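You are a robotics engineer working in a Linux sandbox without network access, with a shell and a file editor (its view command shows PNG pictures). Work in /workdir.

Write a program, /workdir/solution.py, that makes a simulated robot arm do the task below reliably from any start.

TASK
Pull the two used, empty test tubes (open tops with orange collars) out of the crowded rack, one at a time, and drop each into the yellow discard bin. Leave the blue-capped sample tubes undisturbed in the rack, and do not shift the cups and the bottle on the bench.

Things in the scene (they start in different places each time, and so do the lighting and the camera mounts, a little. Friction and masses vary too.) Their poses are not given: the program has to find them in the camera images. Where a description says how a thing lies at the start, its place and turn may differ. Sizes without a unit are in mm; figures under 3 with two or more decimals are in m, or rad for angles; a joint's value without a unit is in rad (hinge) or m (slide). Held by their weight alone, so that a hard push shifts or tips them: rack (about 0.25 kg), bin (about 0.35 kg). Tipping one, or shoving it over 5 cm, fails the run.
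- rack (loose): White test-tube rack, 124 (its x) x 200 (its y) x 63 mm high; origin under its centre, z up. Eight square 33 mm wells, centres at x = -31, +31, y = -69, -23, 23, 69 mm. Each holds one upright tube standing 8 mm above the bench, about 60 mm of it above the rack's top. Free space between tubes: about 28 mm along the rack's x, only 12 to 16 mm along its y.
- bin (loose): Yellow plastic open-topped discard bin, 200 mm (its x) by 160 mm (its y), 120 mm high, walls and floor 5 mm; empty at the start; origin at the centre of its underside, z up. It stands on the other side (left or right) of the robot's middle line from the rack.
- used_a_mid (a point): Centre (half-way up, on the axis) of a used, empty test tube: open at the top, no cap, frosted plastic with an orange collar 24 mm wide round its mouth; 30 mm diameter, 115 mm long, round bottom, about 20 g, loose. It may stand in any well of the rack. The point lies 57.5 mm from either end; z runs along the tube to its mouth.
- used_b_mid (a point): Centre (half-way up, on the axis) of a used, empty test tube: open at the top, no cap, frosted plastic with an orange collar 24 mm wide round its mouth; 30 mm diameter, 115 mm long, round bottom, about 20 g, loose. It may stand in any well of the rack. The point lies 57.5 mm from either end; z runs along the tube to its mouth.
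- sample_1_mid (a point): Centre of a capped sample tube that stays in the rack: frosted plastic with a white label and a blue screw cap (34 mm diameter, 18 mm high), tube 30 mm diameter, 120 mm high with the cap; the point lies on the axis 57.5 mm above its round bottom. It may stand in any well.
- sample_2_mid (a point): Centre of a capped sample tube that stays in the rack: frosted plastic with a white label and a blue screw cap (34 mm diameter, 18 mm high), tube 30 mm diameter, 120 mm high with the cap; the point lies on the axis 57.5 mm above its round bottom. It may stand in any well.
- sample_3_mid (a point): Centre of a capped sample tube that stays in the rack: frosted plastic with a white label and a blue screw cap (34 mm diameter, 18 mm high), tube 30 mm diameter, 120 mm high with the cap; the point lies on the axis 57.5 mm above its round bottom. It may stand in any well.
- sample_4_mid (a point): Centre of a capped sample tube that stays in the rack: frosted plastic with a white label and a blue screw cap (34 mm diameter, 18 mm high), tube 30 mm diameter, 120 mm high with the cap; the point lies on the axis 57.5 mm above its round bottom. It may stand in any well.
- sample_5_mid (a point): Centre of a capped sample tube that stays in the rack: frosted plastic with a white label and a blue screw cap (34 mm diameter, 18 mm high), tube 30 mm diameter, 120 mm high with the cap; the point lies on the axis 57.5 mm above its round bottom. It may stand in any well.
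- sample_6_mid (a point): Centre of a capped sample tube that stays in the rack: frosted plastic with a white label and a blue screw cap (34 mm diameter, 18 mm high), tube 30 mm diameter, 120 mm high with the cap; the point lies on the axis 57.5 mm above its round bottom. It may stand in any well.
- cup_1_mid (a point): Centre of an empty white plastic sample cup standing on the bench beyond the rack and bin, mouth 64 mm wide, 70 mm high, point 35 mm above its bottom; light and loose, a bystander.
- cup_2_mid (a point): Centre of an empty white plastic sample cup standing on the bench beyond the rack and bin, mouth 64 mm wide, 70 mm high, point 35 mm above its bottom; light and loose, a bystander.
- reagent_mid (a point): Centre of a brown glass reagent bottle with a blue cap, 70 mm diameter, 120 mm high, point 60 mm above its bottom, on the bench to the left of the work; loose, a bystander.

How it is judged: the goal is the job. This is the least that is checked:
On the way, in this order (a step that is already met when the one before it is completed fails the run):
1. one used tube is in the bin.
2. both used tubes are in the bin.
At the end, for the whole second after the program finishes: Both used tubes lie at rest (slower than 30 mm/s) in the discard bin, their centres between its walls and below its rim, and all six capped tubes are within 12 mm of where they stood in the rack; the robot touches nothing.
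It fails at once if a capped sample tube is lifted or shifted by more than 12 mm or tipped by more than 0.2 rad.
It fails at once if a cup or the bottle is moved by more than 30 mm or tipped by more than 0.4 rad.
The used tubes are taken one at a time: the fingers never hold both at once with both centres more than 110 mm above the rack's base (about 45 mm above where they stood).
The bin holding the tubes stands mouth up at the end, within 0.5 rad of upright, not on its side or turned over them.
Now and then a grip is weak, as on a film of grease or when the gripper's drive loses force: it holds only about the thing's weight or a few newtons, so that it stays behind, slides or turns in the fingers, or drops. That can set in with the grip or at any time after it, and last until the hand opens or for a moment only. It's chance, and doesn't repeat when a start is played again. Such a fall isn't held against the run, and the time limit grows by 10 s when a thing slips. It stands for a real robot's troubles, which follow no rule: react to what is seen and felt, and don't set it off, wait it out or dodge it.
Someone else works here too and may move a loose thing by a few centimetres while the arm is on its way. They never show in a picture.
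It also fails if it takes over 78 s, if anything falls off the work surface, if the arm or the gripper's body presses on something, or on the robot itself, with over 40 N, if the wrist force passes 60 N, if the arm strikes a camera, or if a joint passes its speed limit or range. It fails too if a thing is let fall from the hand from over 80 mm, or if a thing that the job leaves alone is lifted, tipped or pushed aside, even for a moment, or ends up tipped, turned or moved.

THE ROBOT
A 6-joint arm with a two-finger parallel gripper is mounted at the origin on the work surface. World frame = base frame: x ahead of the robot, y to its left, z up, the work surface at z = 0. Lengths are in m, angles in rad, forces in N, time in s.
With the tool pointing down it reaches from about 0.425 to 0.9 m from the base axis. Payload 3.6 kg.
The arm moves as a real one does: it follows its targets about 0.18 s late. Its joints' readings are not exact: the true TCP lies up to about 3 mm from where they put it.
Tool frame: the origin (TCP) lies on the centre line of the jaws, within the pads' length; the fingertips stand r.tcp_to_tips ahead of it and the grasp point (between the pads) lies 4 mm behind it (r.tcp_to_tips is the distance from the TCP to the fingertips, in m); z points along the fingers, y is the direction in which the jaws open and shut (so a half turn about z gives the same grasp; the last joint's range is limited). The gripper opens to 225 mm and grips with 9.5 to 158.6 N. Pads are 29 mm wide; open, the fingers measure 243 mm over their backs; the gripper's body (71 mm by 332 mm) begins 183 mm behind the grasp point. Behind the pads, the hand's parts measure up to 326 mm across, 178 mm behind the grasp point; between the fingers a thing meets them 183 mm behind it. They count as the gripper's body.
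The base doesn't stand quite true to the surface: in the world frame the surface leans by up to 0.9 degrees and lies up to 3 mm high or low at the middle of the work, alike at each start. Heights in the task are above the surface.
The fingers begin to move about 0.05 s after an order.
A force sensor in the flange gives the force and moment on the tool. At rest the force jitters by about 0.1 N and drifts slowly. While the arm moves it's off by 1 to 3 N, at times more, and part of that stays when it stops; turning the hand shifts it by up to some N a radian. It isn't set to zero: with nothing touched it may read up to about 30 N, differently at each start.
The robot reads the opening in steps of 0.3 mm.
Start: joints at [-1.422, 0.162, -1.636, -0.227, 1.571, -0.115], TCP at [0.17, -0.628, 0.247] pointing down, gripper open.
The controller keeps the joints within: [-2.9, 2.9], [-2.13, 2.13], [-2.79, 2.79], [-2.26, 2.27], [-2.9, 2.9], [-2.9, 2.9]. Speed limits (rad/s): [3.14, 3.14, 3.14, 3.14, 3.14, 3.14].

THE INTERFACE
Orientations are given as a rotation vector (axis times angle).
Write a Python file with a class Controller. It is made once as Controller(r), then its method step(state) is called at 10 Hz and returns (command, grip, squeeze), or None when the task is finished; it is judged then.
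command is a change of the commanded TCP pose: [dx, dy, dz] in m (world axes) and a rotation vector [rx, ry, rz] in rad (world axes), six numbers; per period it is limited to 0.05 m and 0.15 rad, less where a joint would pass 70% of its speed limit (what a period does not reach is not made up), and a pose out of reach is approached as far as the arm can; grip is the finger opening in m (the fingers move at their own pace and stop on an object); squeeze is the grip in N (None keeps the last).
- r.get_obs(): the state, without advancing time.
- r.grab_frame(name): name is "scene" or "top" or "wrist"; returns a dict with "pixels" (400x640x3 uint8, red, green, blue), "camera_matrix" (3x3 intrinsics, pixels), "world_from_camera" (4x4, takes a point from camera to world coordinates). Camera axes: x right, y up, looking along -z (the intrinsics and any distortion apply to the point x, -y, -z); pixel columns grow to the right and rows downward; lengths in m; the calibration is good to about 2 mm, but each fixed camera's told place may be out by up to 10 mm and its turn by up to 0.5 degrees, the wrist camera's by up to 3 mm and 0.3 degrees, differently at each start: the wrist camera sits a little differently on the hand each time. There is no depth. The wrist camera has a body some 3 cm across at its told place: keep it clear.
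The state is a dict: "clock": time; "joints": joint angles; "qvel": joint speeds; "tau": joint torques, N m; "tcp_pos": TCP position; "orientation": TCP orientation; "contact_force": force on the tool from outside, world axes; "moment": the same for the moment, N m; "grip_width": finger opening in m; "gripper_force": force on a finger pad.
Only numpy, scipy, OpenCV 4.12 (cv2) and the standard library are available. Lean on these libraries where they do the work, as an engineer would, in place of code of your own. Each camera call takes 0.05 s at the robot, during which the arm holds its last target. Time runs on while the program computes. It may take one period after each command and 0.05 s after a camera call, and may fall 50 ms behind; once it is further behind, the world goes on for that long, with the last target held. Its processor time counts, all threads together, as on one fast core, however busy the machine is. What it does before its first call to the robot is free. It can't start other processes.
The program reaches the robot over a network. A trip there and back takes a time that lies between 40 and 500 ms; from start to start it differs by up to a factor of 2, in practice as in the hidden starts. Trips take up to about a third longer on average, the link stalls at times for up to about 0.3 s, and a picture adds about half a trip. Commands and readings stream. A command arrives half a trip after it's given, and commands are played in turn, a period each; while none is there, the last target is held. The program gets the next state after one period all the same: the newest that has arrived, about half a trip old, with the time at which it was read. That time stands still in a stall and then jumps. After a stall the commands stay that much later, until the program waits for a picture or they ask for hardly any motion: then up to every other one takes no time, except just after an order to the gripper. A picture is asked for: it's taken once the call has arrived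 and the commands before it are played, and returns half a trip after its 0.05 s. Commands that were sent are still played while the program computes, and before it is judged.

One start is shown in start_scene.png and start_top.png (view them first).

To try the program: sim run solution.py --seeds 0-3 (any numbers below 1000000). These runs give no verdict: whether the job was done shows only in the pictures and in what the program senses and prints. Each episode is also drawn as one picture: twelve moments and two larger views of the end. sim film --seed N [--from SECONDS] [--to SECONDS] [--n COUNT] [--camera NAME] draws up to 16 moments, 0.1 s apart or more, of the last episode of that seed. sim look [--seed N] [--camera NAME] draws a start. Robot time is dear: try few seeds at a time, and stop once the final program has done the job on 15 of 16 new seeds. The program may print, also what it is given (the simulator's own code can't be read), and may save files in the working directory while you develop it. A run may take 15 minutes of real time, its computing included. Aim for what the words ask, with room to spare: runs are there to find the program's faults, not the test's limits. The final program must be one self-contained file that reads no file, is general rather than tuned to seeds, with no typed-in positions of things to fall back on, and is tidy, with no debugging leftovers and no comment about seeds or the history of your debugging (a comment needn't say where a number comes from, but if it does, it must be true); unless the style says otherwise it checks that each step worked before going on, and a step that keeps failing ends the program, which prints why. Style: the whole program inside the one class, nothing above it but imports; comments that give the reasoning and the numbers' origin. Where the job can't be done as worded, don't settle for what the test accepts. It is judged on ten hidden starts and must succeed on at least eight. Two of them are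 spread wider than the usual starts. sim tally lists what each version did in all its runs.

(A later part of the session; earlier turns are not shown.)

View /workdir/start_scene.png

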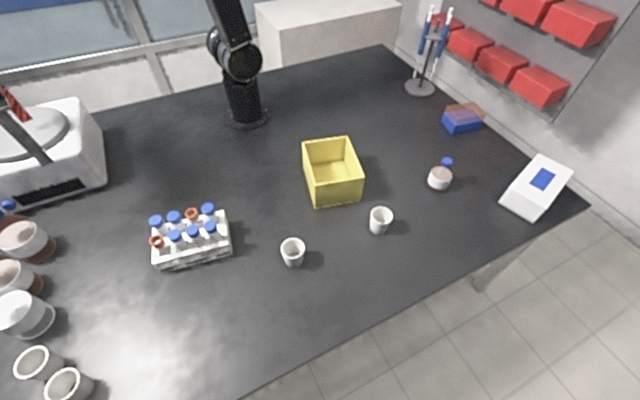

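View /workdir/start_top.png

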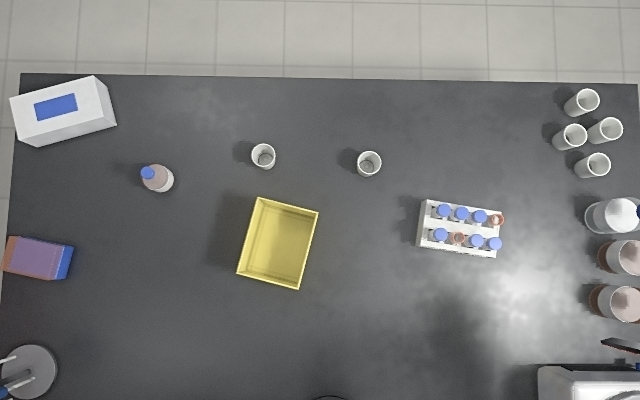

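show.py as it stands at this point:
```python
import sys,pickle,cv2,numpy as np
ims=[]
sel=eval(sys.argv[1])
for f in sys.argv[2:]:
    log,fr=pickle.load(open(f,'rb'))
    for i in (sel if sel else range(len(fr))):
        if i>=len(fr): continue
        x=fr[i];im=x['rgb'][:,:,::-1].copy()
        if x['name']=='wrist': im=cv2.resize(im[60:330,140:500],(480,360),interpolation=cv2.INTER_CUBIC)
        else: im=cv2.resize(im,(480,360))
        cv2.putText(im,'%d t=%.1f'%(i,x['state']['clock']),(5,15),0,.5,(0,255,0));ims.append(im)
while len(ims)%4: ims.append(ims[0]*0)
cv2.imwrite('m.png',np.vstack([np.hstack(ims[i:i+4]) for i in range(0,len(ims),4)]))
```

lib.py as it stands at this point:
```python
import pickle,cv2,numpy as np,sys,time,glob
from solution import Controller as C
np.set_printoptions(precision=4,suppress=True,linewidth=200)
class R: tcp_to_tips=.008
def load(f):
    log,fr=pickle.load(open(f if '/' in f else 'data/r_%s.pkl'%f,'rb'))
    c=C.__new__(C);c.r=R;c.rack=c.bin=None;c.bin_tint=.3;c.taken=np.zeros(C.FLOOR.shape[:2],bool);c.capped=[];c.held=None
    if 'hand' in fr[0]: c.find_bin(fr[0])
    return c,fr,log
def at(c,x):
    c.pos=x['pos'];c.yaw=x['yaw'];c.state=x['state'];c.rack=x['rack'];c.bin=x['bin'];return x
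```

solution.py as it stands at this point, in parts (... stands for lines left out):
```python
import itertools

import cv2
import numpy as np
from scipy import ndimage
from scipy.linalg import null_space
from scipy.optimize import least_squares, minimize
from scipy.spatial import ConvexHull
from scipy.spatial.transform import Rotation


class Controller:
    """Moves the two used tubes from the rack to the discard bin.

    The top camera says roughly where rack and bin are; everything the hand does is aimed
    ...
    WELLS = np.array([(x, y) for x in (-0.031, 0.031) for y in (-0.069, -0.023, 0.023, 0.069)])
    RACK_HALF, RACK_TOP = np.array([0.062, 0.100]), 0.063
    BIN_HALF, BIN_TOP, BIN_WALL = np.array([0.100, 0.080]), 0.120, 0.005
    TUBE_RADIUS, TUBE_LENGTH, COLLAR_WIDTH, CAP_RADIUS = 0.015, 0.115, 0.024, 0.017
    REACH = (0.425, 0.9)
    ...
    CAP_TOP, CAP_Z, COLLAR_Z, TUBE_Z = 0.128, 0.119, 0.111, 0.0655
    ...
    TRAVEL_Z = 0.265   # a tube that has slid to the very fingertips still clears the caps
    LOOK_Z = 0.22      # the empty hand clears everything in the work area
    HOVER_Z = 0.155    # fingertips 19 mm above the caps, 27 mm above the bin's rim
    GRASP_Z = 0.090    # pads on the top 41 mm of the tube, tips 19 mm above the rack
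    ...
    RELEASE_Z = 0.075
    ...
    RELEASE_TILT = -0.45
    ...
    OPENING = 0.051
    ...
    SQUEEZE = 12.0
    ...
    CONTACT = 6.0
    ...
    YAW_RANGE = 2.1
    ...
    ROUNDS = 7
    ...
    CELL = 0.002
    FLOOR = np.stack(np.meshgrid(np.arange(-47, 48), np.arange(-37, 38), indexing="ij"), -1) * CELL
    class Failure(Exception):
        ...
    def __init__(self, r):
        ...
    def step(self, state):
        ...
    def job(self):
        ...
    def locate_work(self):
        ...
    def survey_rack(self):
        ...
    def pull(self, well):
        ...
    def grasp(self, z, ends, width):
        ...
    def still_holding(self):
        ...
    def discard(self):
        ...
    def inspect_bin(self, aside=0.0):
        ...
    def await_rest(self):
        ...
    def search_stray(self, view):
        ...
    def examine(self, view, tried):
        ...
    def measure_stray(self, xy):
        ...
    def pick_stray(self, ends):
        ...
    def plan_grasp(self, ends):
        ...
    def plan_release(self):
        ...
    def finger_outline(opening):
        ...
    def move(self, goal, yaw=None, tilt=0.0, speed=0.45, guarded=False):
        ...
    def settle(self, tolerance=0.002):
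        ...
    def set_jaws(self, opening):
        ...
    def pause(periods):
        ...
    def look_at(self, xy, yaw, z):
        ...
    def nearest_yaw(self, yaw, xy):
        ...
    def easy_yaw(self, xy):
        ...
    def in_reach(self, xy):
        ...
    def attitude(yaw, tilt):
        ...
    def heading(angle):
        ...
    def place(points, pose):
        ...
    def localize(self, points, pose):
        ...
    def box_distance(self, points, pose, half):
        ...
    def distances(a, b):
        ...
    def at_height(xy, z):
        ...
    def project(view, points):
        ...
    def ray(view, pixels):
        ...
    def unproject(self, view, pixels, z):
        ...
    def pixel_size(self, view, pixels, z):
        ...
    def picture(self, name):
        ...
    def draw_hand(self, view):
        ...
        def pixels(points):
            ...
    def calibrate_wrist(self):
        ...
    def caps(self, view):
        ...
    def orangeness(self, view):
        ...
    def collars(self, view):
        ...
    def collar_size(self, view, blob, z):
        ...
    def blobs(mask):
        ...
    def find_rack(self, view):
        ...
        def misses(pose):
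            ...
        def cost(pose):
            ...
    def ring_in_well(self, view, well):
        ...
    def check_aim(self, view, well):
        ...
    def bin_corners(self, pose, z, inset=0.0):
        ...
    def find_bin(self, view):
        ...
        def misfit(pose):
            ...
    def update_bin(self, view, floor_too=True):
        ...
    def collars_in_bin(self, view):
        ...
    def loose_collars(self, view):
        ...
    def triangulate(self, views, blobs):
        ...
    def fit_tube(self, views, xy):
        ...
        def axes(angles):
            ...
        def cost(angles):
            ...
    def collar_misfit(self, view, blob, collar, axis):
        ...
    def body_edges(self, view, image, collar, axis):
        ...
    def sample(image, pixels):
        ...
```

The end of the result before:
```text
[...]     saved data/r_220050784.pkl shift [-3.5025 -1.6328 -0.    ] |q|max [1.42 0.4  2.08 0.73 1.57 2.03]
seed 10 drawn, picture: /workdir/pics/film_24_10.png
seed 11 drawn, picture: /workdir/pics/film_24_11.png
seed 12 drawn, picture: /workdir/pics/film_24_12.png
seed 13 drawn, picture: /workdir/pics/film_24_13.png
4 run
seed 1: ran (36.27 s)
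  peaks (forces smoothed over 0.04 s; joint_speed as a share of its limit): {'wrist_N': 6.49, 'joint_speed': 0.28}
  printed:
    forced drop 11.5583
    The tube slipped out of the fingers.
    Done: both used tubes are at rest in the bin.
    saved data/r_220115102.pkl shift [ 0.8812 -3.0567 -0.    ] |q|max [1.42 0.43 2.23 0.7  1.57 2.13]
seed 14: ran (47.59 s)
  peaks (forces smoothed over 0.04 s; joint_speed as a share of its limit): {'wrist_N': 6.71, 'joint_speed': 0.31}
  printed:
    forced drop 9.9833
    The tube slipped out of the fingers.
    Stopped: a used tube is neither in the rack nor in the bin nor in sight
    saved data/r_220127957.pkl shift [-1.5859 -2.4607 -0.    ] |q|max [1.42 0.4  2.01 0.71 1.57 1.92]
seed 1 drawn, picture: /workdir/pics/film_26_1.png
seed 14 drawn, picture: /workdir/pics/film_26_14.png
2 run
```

```bash
cd /workdir; python3 show.py '[5,6,7,-1]' data/r_220039264.pkl data/r_220008734.pkl data/r_220050784.pkl data/r_220127957.pkl; cp m.png m1.png;  python3 show.py '[5,6,7,8,9,10,11,12,13,14,15,16]' data/r_220071823.pkl; cp m.png m2.png; python3 show.py '' data/r_220127957.pkl
```

View /workdir/m1.png

View /workdir/m2.png

View /workdir/m.png

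```text
Traceback (most recent call last):
  File "/workdir/show.py", line 3, in <module>
    sel=eval(sys.argv[1])
  File "<string>", line 0
SyntaxError: invalid syntax
```

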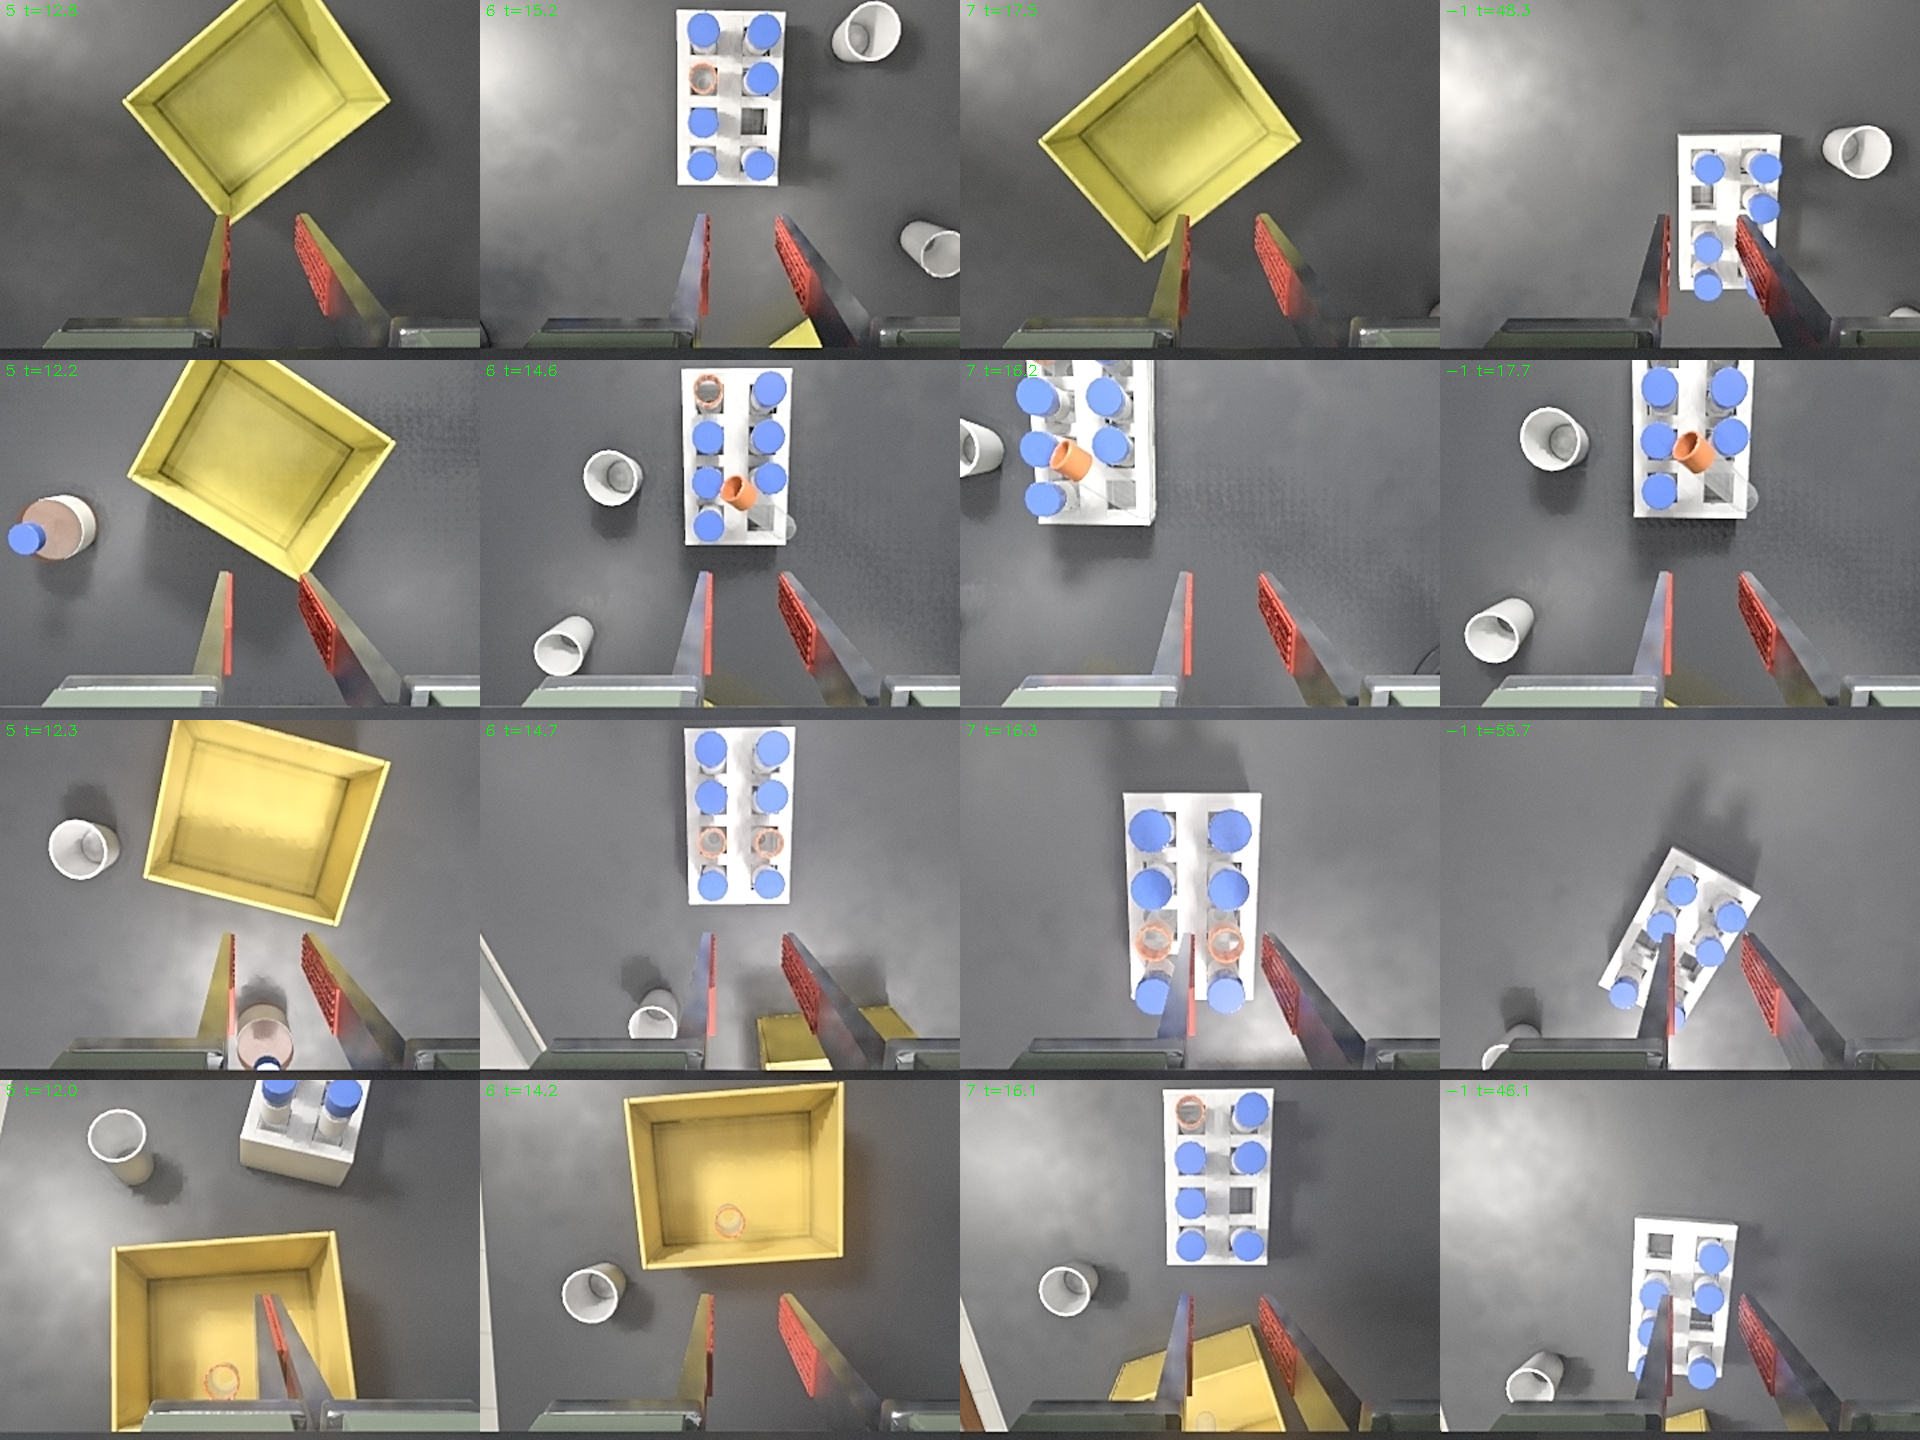

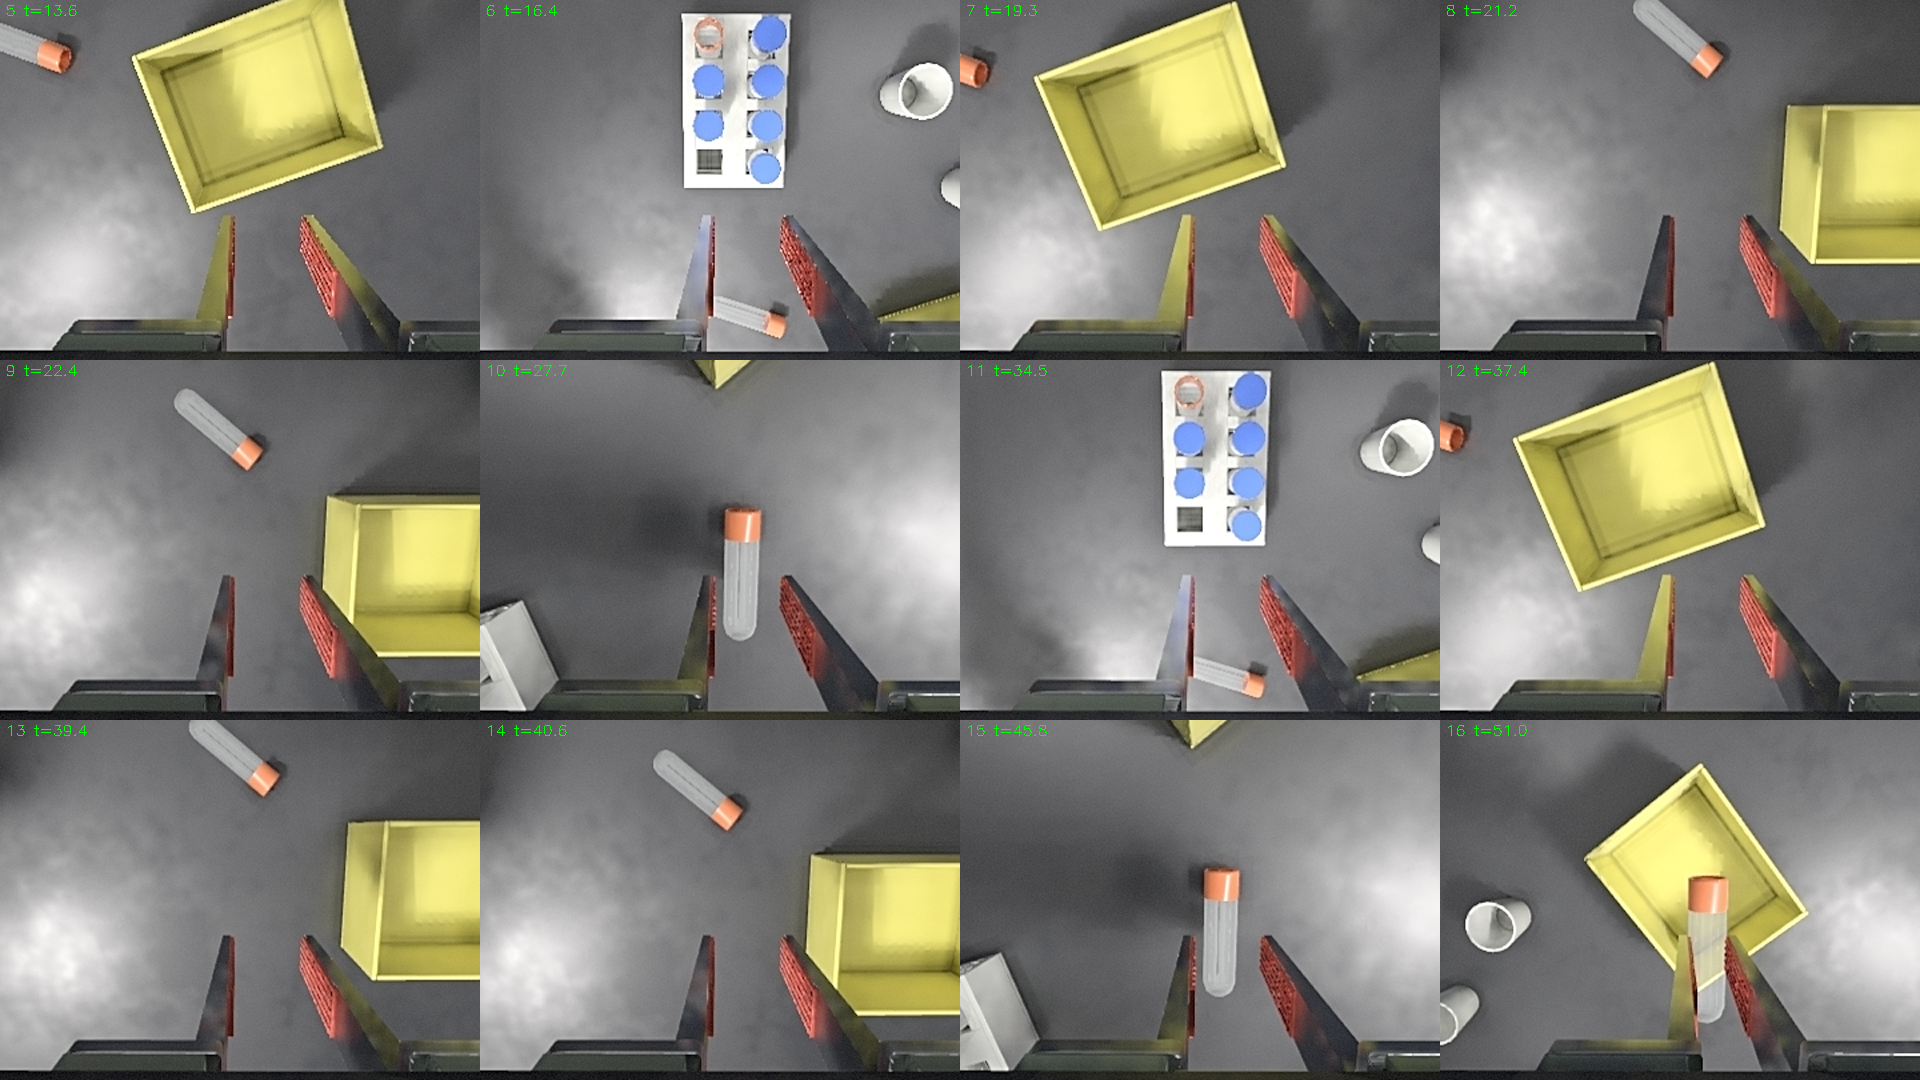

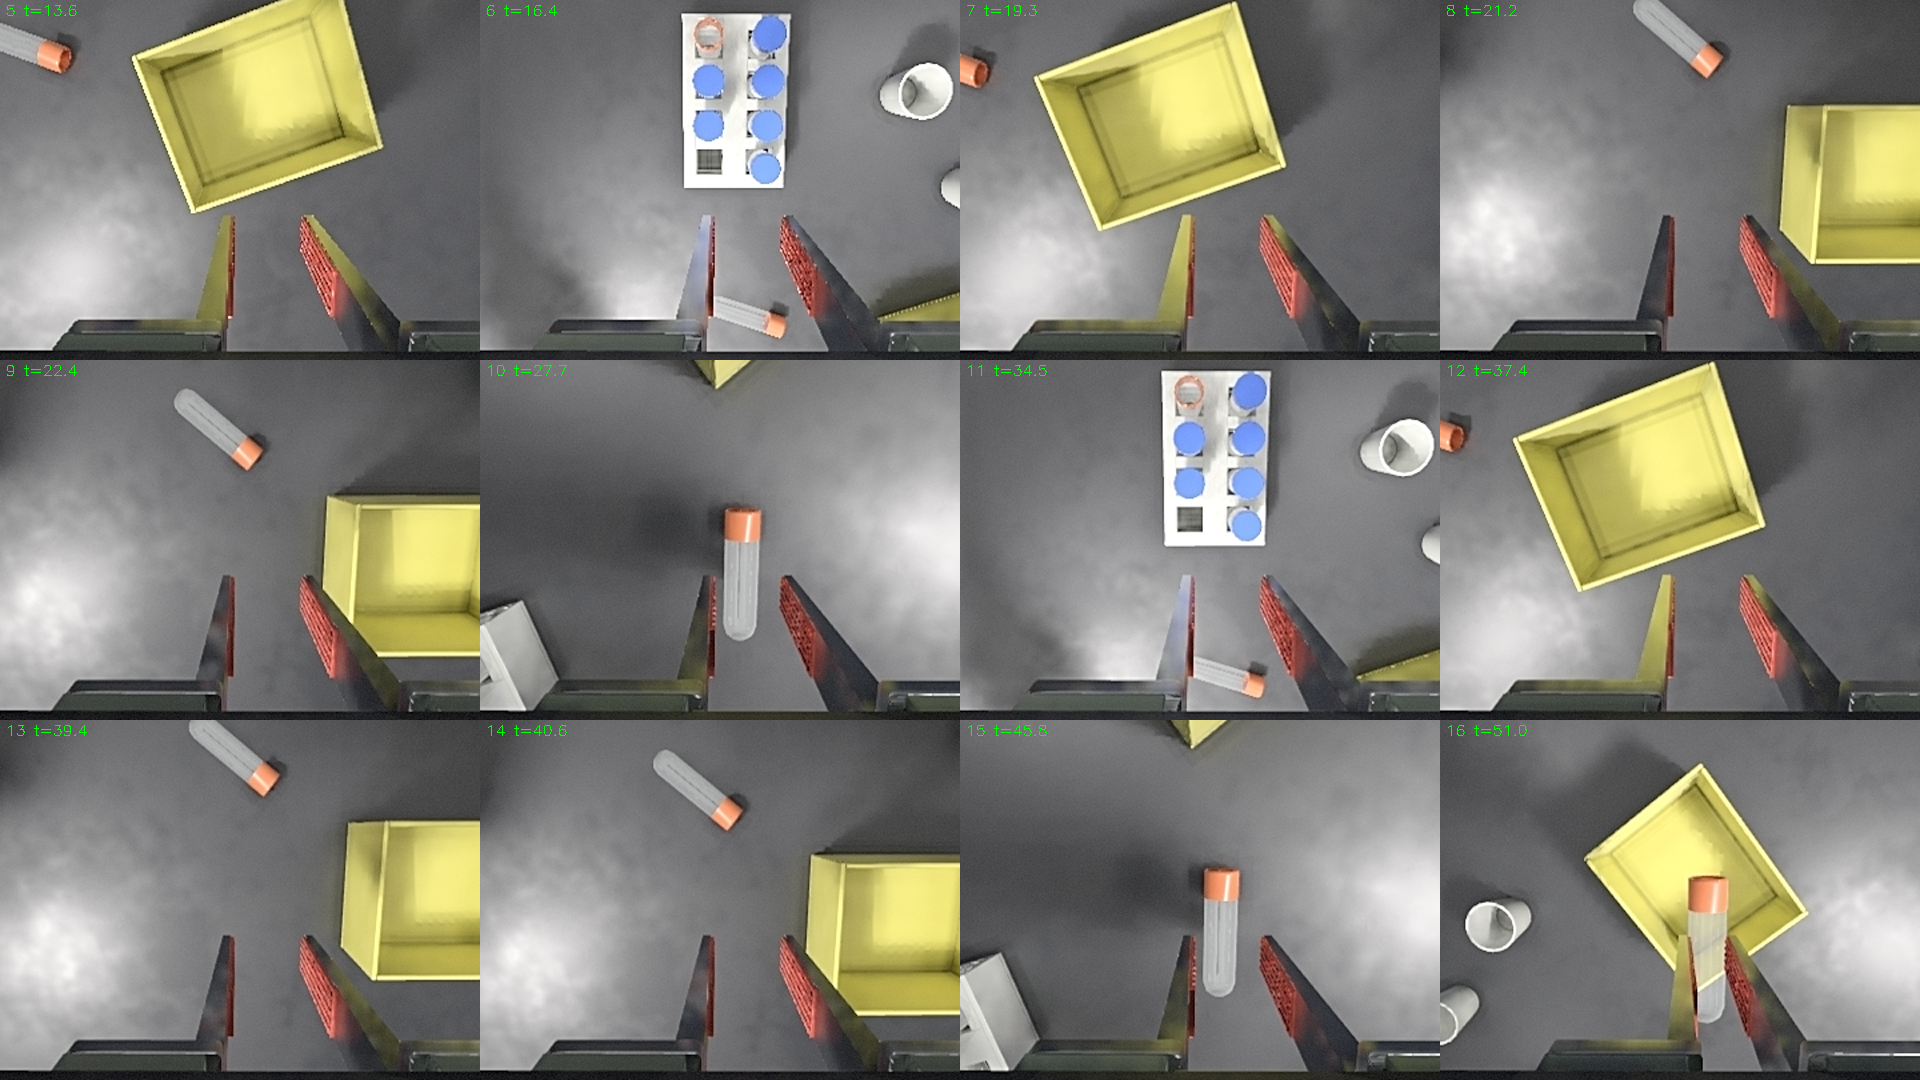

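```bash
cd /workdir; python3 -c "
from lib import *
c,fr,log=load('220071823')
for s,p,g in log:
    if 28.5<s['clock']<32.3: print(round(s['clock'],2),s['tcp_pos'],round(s['grip_width'],4),round(s['gripper_force'],2),s['contact_force'].round(1),g)
"; python3 show.py '[8,9,10,11,12,13,14,15]' data/r_220050784.pkl data/r_220127957.pkl; sim film --seed 10 --from 9.3 --to 13 --n 12 --camera scene
```

View /workdir/m.png

View /workdir/pics/film_24_10.png

```text
28.52 [ 0.3837 -0.0357  0.0562] 0.0501 0.0 [-9.5  7.4 -6.3] 0.05
28.62 [ 0.3837 -0.0357  0.0495] 0.0501 0.0 [-10.1   7.1  -7.5] 0.05
28.71 [ 0.3837 -0.0357  0.0427] 0.0501 0.0 [-8.8  6.4 -7.4] 0.05
28.8 [ 0.3836 -0.0357  0.036 ] 0.0501 0.0 [-9.4  6.  -7.2] 0.05
28.92 [ 0.3835 -0.0356  0.0283] 0.0501 0.0 [-8.1  6.4 -7.8] 0.05
29.0 [ 0.3835 -0.0356  0.024 ] 0.0501 0.0 [-9.2  6.6 -7.2] 0.05
29.12 [ 0.3834 -0.0356  0.0201] 0.0501 0.0 [-9.3  7.1 -8.2] 0.05
29.22 [ 0.3835 -0.0356  0.0187] 0.0501 0.0 [-9.5  6.7 -7.3] 0.05
29.32 [ 0.3836 -0.0356  0.0183] 0.0501 0.0 [-9.7  6.5 -6.9] 0.05
29.4 [ 0.3836 -0.0357  0.0182] 0.0501 0.0 [-9.7  6.6 -7.2] 0.0
29.51 [ 0.3837 -0.0357  0.0182] 0.0501 0.0 [-9.6  6.5 -6.8] 0.0
29.62 [ 0.3837 -0.0357  0.0181] 0.049 0.0 [-9.4  6.5 -6.9] 0.0
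29.72 [ 0.3836 -0.0357  0.0181] 0.0385 0.0 [-9.7  6.6 -6.9] 0.0
29.82 [ 0.3836 -0.0356  0.0181] 0.0296 11.99 [-9.6  6.3 -6.5] 0.0
29.92 [ 0.3836 -0.0357  0.0181] 0.0296 11.98 [-9.6  6.4 -6.2] 0.0
30.0 [ 0.3836 -0.0357  0.0181] 0.0296 6.24 [-9.8  6.4 -6.9] 0.0
30.12 [ 0.3836 -0.0356  0.0181] 0.0296 0.48 [-9.6  6.3 -6.9] 0.0
30.2 [ 0.3836 -0.0357  0.0181] 0.0296 0.47 [-8.8  5.8 -7.4] 0.0
30.32 [ 0.379  -0.0343  0.0193] 0.0296 0.45 [-10.7   5.9  -9.7] 0.0
30.42 [ 0.3788 -0.0343  0.026 ] 0.0294 0.0 [-9.6  7.2 -9.5] 0.0
30.52 [ 0.3793 -0.0344  0.0373] 0.0119 0.0 [-9.6  7.9 -9.4] 0.0
30.61 [ 0.3798 -0.0346  0.0509] 0.0017 0.0 [-10.    7.3 -10.1] 0.0
30.72 [ 0.3805 -0.0347  0.0705] 0.0006 0.0 [-9.5  5.8 -8.9] 0.0
30.81 [ 0.3811 -0.0349  0.0895] 0.0006 0.0 [-10.9   6.6  -9.2] 0.0
30.92 [ 0.3816 -0.0351  0.1139] 0.0006 0.0 [-8.1  6.3 -8.4] 0.0
31.0 [ 0.382  -0.0352  0.1335] 0.0006 0.0 [-8.7  5.6 -7.3] 0.0
31.12 [ 0.3823 -0.0353  0.1611] 0.0006 0.0 [-9.9  7.  -7.4] 0.0
31.22 [ 0.3825 -0.0353  0.1838] 0.0006 0.0 [-8.7  6.8 -7.4] 0.0
31.32 [ 0.3825 -0.0353  0.2046] 0.0006 0.0 [-8.1  5.8 -6.2] 0.0
31.42 [ 0.3826 -0.0354  0.2229] 0.0006 0.0 [-8.8  6.5 -6.8] 0.0
31.52 [ 0.3825 -0.0353  0.2377] 0.0006 0.0 [-9.6  6.8 -5.7] 0.051
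31.62 [ 0.3825 -0.0353  0.2487] 0.0006 0.0 [-9.   6.5 -6.5] 0.051
31.72 [ 0.3826 -0.0354  0.2566] 0.0014 0.0 [-9.4  6.4 -6.3] 0.051
31.82 [ 0.383  -0.0355  0.2612] 0.0119 0.0 [-9.6  6.1 -7.2] 0.051
31.92 [ 0.3832 -0.0356  0.2634] 0.0249 0.0 [-9.5  6.2 -8. ] 0.051
32.01 [ 0.3835 -0.0356  0.2643] 0.0374 0.0 [-9.2  6.4 -8.1] 0.051
32.12 [ 0.3843 -0.0355  0.2655] 0.049 0.0 [-9.6  5.8 -7.2] 0.051
32.21 [ 0.3854 -0.0334  0.2665] 0.0507 0.0 [-10.2   5.8  -6.4] 0.051
picture: /workdir/pics/part_1_10.png
```

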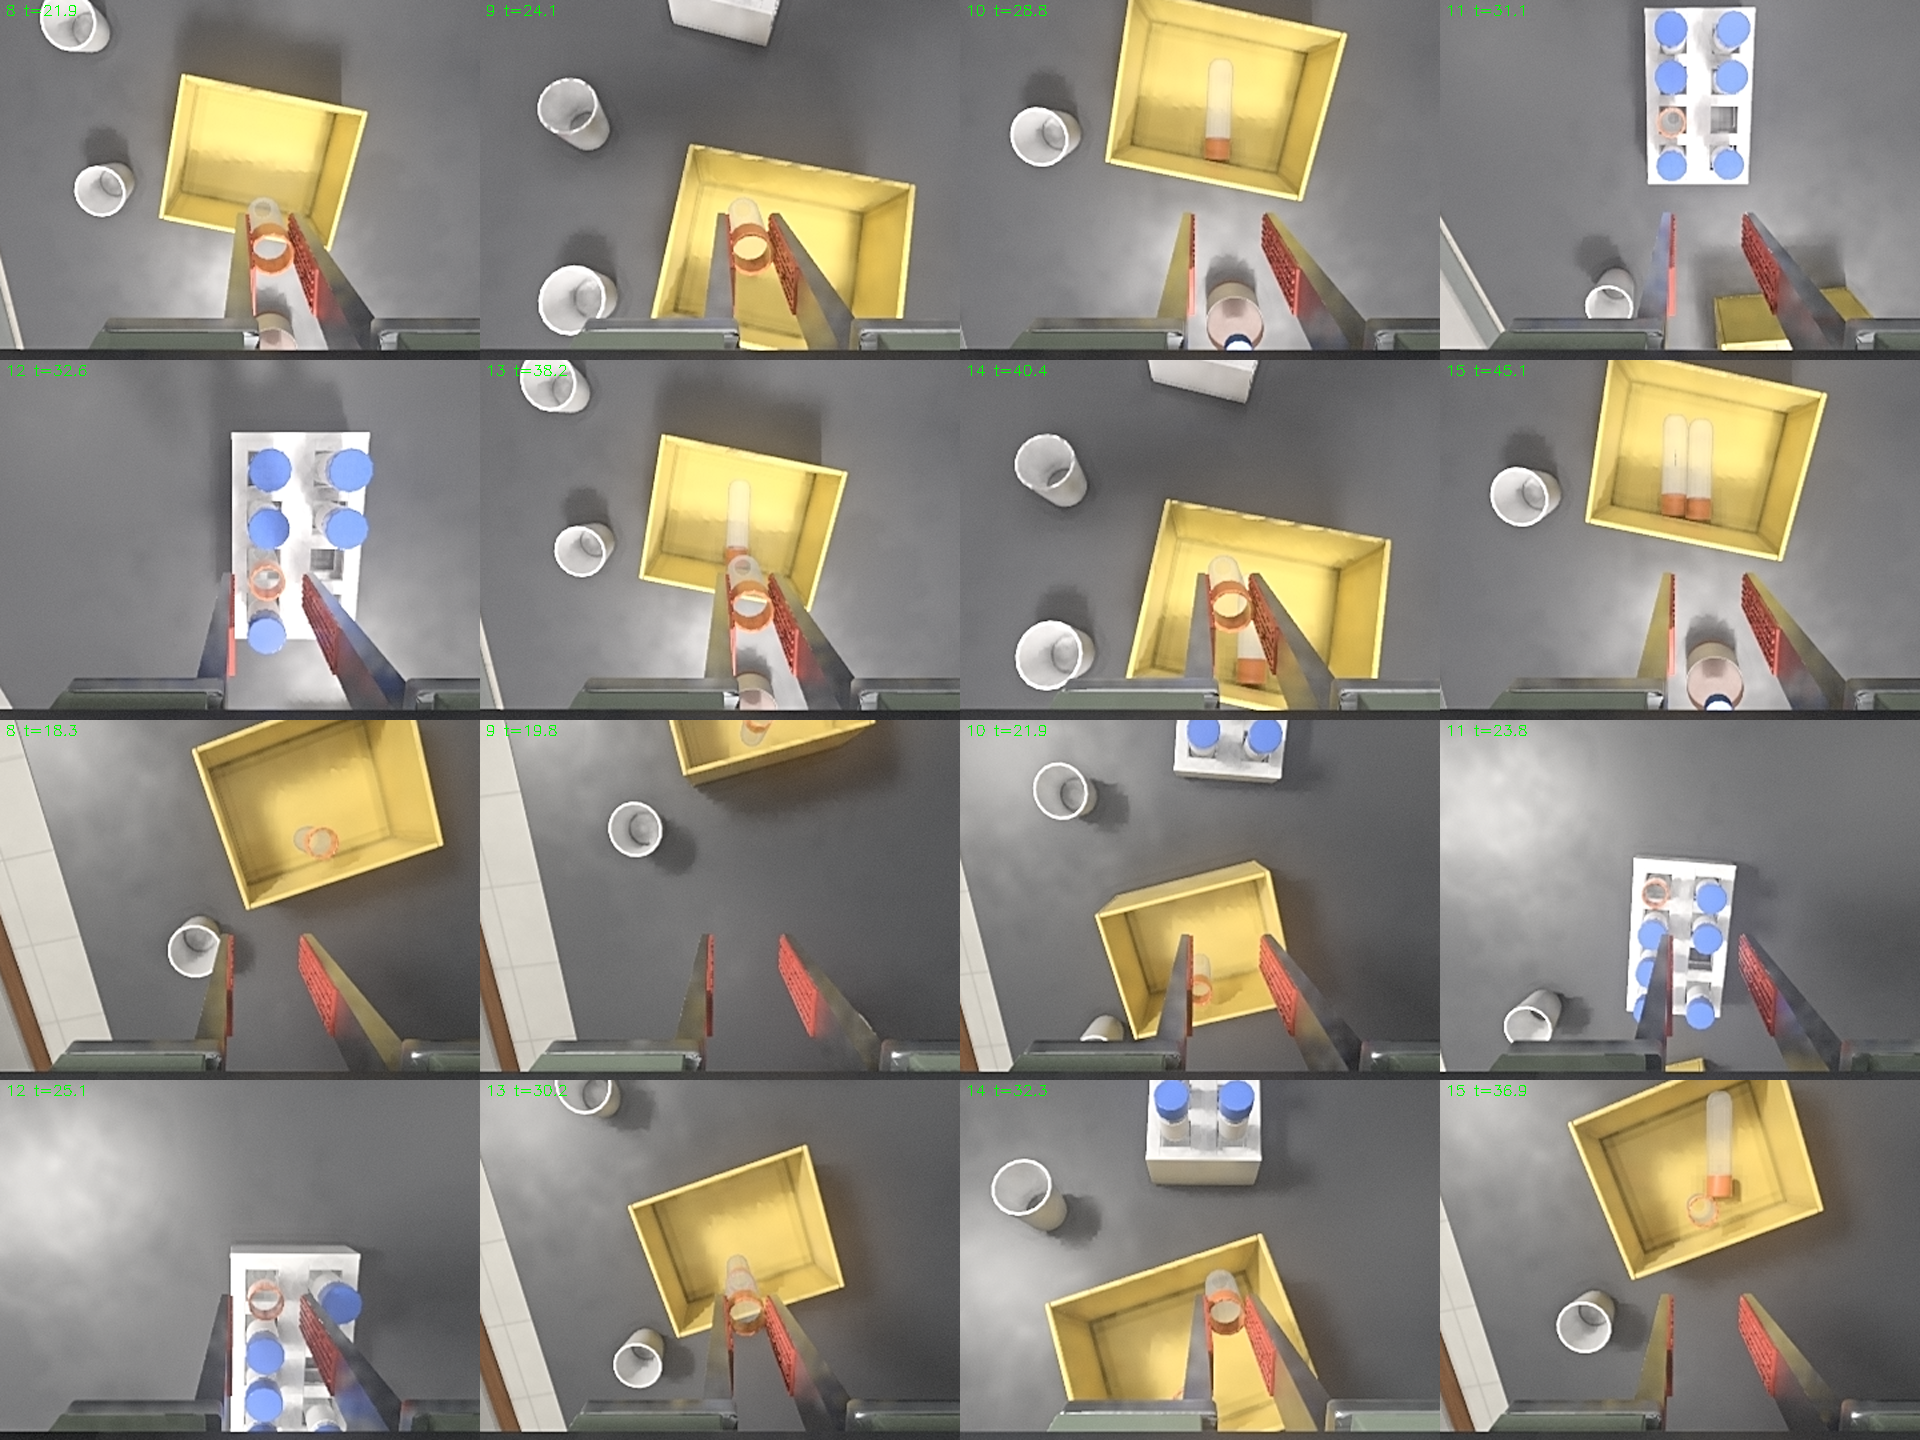

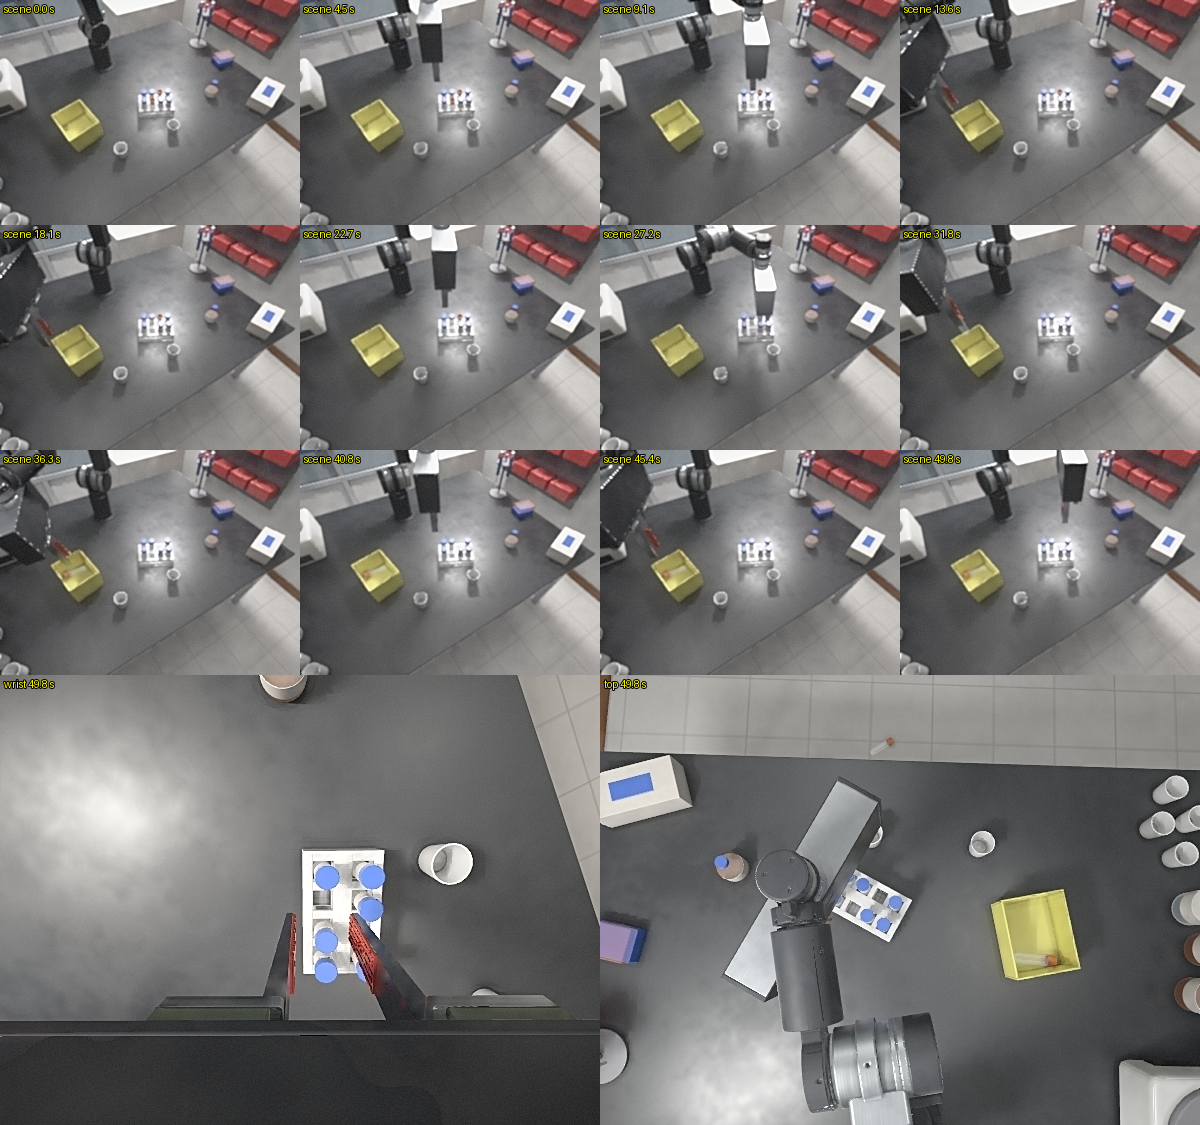

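```bash
cd /workdir; cat > an9.py <<'E'
from lib import *
for f in sorted(glob.glob('data/r_2199*.pkl')+glob.glob('data/r_2194*.pkl')):
    c,fr,log=load(f)
    for i in range(1,len(log)):
        if abs(log[i-1][1][2]-.09)<1e-9 and log[i][1][2]>.09+1e-9 and log[i][2]==0:
            p0=log[i][0]['tcp_pos'];seg=[l[0] for l in log[i:i+12]];rad=p0[:2]/np.hypot(*p0[:2])
            print(f[-8:],'r=%.2f'%np.hypot(*p0[:2]),[(round((s['tcp_pos'][2]-p0[2])*1e3),round((s['tcp_pos']-p0)[:2]@rad*1e3,1)) for s in seg[1:]],(Rotation:=__import__('scipy.spatial.transform').spatial.transform.Rotation) and np.round(max(np.arccos(-Rotation.from_rotvec(s['orientation']).as_matrix()[2,2]) for s in seg),3))
o=[]
for f,idx in (('220050784',(10,13,15)),('220127957',(6,8,15)),('219168472',(7,)),('219170655',(7,)),('220115102',(6,))):
    c,fr,log=load(f)
    for i in idx:
        x=at(c,fr[i])
        if 'hand' not in x: x['hand']=np.zeros((400,640),np.uint8)
        c.bin=c.find_bin(x)
        r,g,b=cv2.split(cv2.GaussianBlur(x['rgb'].astype(np.float32),(0,0),.7))
        dev=r-g-c.bin_tint*(r-b);pale=b/(g+5)
        G=lambda a:cv2.cvtColor(np.clip(a,0,255).astype(np.uint8),cv2.COLOR_GRAY2RGB)
        c.taken[:]=False;c.update_bin(x);im=x['rgb'].copy()
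        for u in c.project(x,c.at_height(c.place(C.FLOOR[c.taken][::5],c.bin),.02)).round().astype(int): im[u[1],u[0]]=0
        print(f,i,c.bin_tint,c.collars_in_bin(x),[round(c.collar_size(x,b,.02),2) for b in c.collars(x)])
        o.append(np.hstack([a[50:230,230:430] for a in(im,G(dev*8+40),G((pale-.3)*450))]))
cv2.imwrite('z.png',np.vstack([np.hstack(o[i:i+3]) for i in (0,3,6)])[:,:,::-1])
E
python3 an9.py | sed 's/np.float64//g'
```

View /workdir/z.png

```text
3818.pkl r=0.47 [(0, (0.0)), (0, (-0.0)), (0, (-0.4)), (0, (-0.4)), (14, (-3.5)), (23, (-3.3)), (39, (-3.2)), (60, (-2.4)), (83, (-1.7)), (107, (-1.2)), (123, (-1.0))] 0.009
3818.pkl r=0.57 [(0, (-0.1)), (0, (-0.0)), (0, (-0.4)), (2, (-4.0)), (13, (-3.8)), (31, (-3.2)), (52, (-2.6)), (77, (-1.9)), (99, (-1.5)), (121, (-1.2)), (141, (-1.1))] 0.009
5006.pkl r=0.51 [(0, (-0.0)), (0, (-0.0)), (0, (-0.0)), (1, (-3.3)), (9, (-4.2)), (22, (-3.6)), (43, (-2.9)), (65, (-2.2)), (91, (-1.7)), (112, (-1.3)), (131, (-1.1))] 0.01
5006.pkl r=0.51 [(0, (-0.0)), (0, (-0.0)), (0, (-0.0)), (0, (-2.7)), (9, (-4.1)), (27, (-3.4)), (45, (-2.8)), (65, (-2.2)), (93, (-1.6)), (116, (-1.3)), (133, (-1.1))] 0.01
6264.pkl r=0.46 [(0, (0.0)), (0, (0.0)), (0, (-0.9)), (2, (-4.0)), (16, (-3.7)), (31, (-3.2)), (54, (-2.4)), (77, (-1.7)), (97, (-1.3)), (121, (-1.0)), (141, (-0.9))] 0.01
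6264.pkl r=0.53 [(0, (0.0)), (0, (0.0)), (0, (-0.6)), (3, (-4.1)), (16, (-3.8)), (33, (-3.2)), (54, (-2.5)), (77, (-1.9)), (103, (-1.4)), (121, (-1.2)), (143, (-1.1))] 0.01
0915.pkl r=0.60 [(0, (0.0)), (0, (-0.0)), (0, (-0.6)), (2, (-4.0)), (15, (-3.7)), (32, (-3.1)), (55, (-2.4)), (79, (-1.9)), (103, (-1.4)), (123, (-1.2)), (141, (-1.0))] 0.01
0915.pkl r=0.66 [(0, (0.0)), (0, (-0.0)), (0, (0.0)), (0, (-2.1)), (4, (-4.3)), (23, (-3.2)), (43, (-2.6)), (63, (-2.1)), (89, (-1.6)), (112, (-1.1)), (133, (-0.9))] 0.011
0930.pkl r=0.50 [(0, (0.0)), (0, (0.0)), (0, (0.0)), (0, (-0.8)), (3, (-4.2)), (16, (-3.7)), (21, (-3.6)), (21, (-3.6)), (76, (-1.6)), (89, (-1.6)), (101, (-2.4))] 0.01
0930.pkl r=0.44 [(0, (0.0)), (0, (0.0)), (0, (-0.8)), (3, (-4.1)), (14, (-3.8)), (30, (-3.1)), (52, (-2.3)), (75, (-1.7)), (95, (-1.3)), (120, (-1.0)), (138, (-0.9))] 0.01
5022.pkl r=0.53 [(0, (0.0)), (0, (-0.0)), (0, (-0.2)), (0, (-2.8)), (11, (-3.9)), (30, (-3.3)), (50, (-2.7)), (73, (-2.0)), (91, (-1.6)), (120, (-1.2)), (138, (-1.1))] 0.01
5022.pkl r=0.55 [(0, (0.0)), (0, (-0.0)), (0, (-0.1)), (1, (-3.2)), (13, (-3.9)), (31, (-3.3)), (50, (-2.7)), (75, (-2.0)), (95, (-1.6)), (118, (-1.3)), (141, (-1.1))] 0.01
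1430.pkl r=0.64 [(0, (0.0)), (0, (-0.0)), (0, (-0.0)), (0, (-2.1)), (11, (-4.0)), (26, (-3.3)), (46, (-2.7)), (71, (-2.1)), (94, (-1.6)), (117, (-1.2)), (137, (-1.0))] 0.01
1430.pkl r=0.64 [(0, (0.0)), (0, (0.0)), (0, (0.0)), (0, (-1.7)), (6, (-4.3)), (24, (-3.3)), (44, (-2.7)), (67, (-2.1)), (91, (-1.6)), (114, (-1.2)), (134, (-1.0))] 0.01
220050784 10 0.23809524 [(array([0.5879, 0.1914]), 1)] [(1.53), (0.89)]
220050784 13 0.21487603 [] []
220050784 15 0.23931624 [(array([0.6016, 0.1877]), 1)] [(1.55), (2.02)]
220127957 6 0.2815534 [] []
220127957 8 0.27450982 [] []
220127957 15 0.28703704 [(array([0.6335, 0.0135]), 1)] [(0.82)]
219168472 7 0.13592233 [] [(0.69), (4.51)]
219170655 7 0.27118644 [(array([ 0.6619, -0.138 ]), 1)] [(0.62)]
220115102 6 0.13461539 [(array([0.3872, 0.289 ]), 1)] [(1.57)]
```

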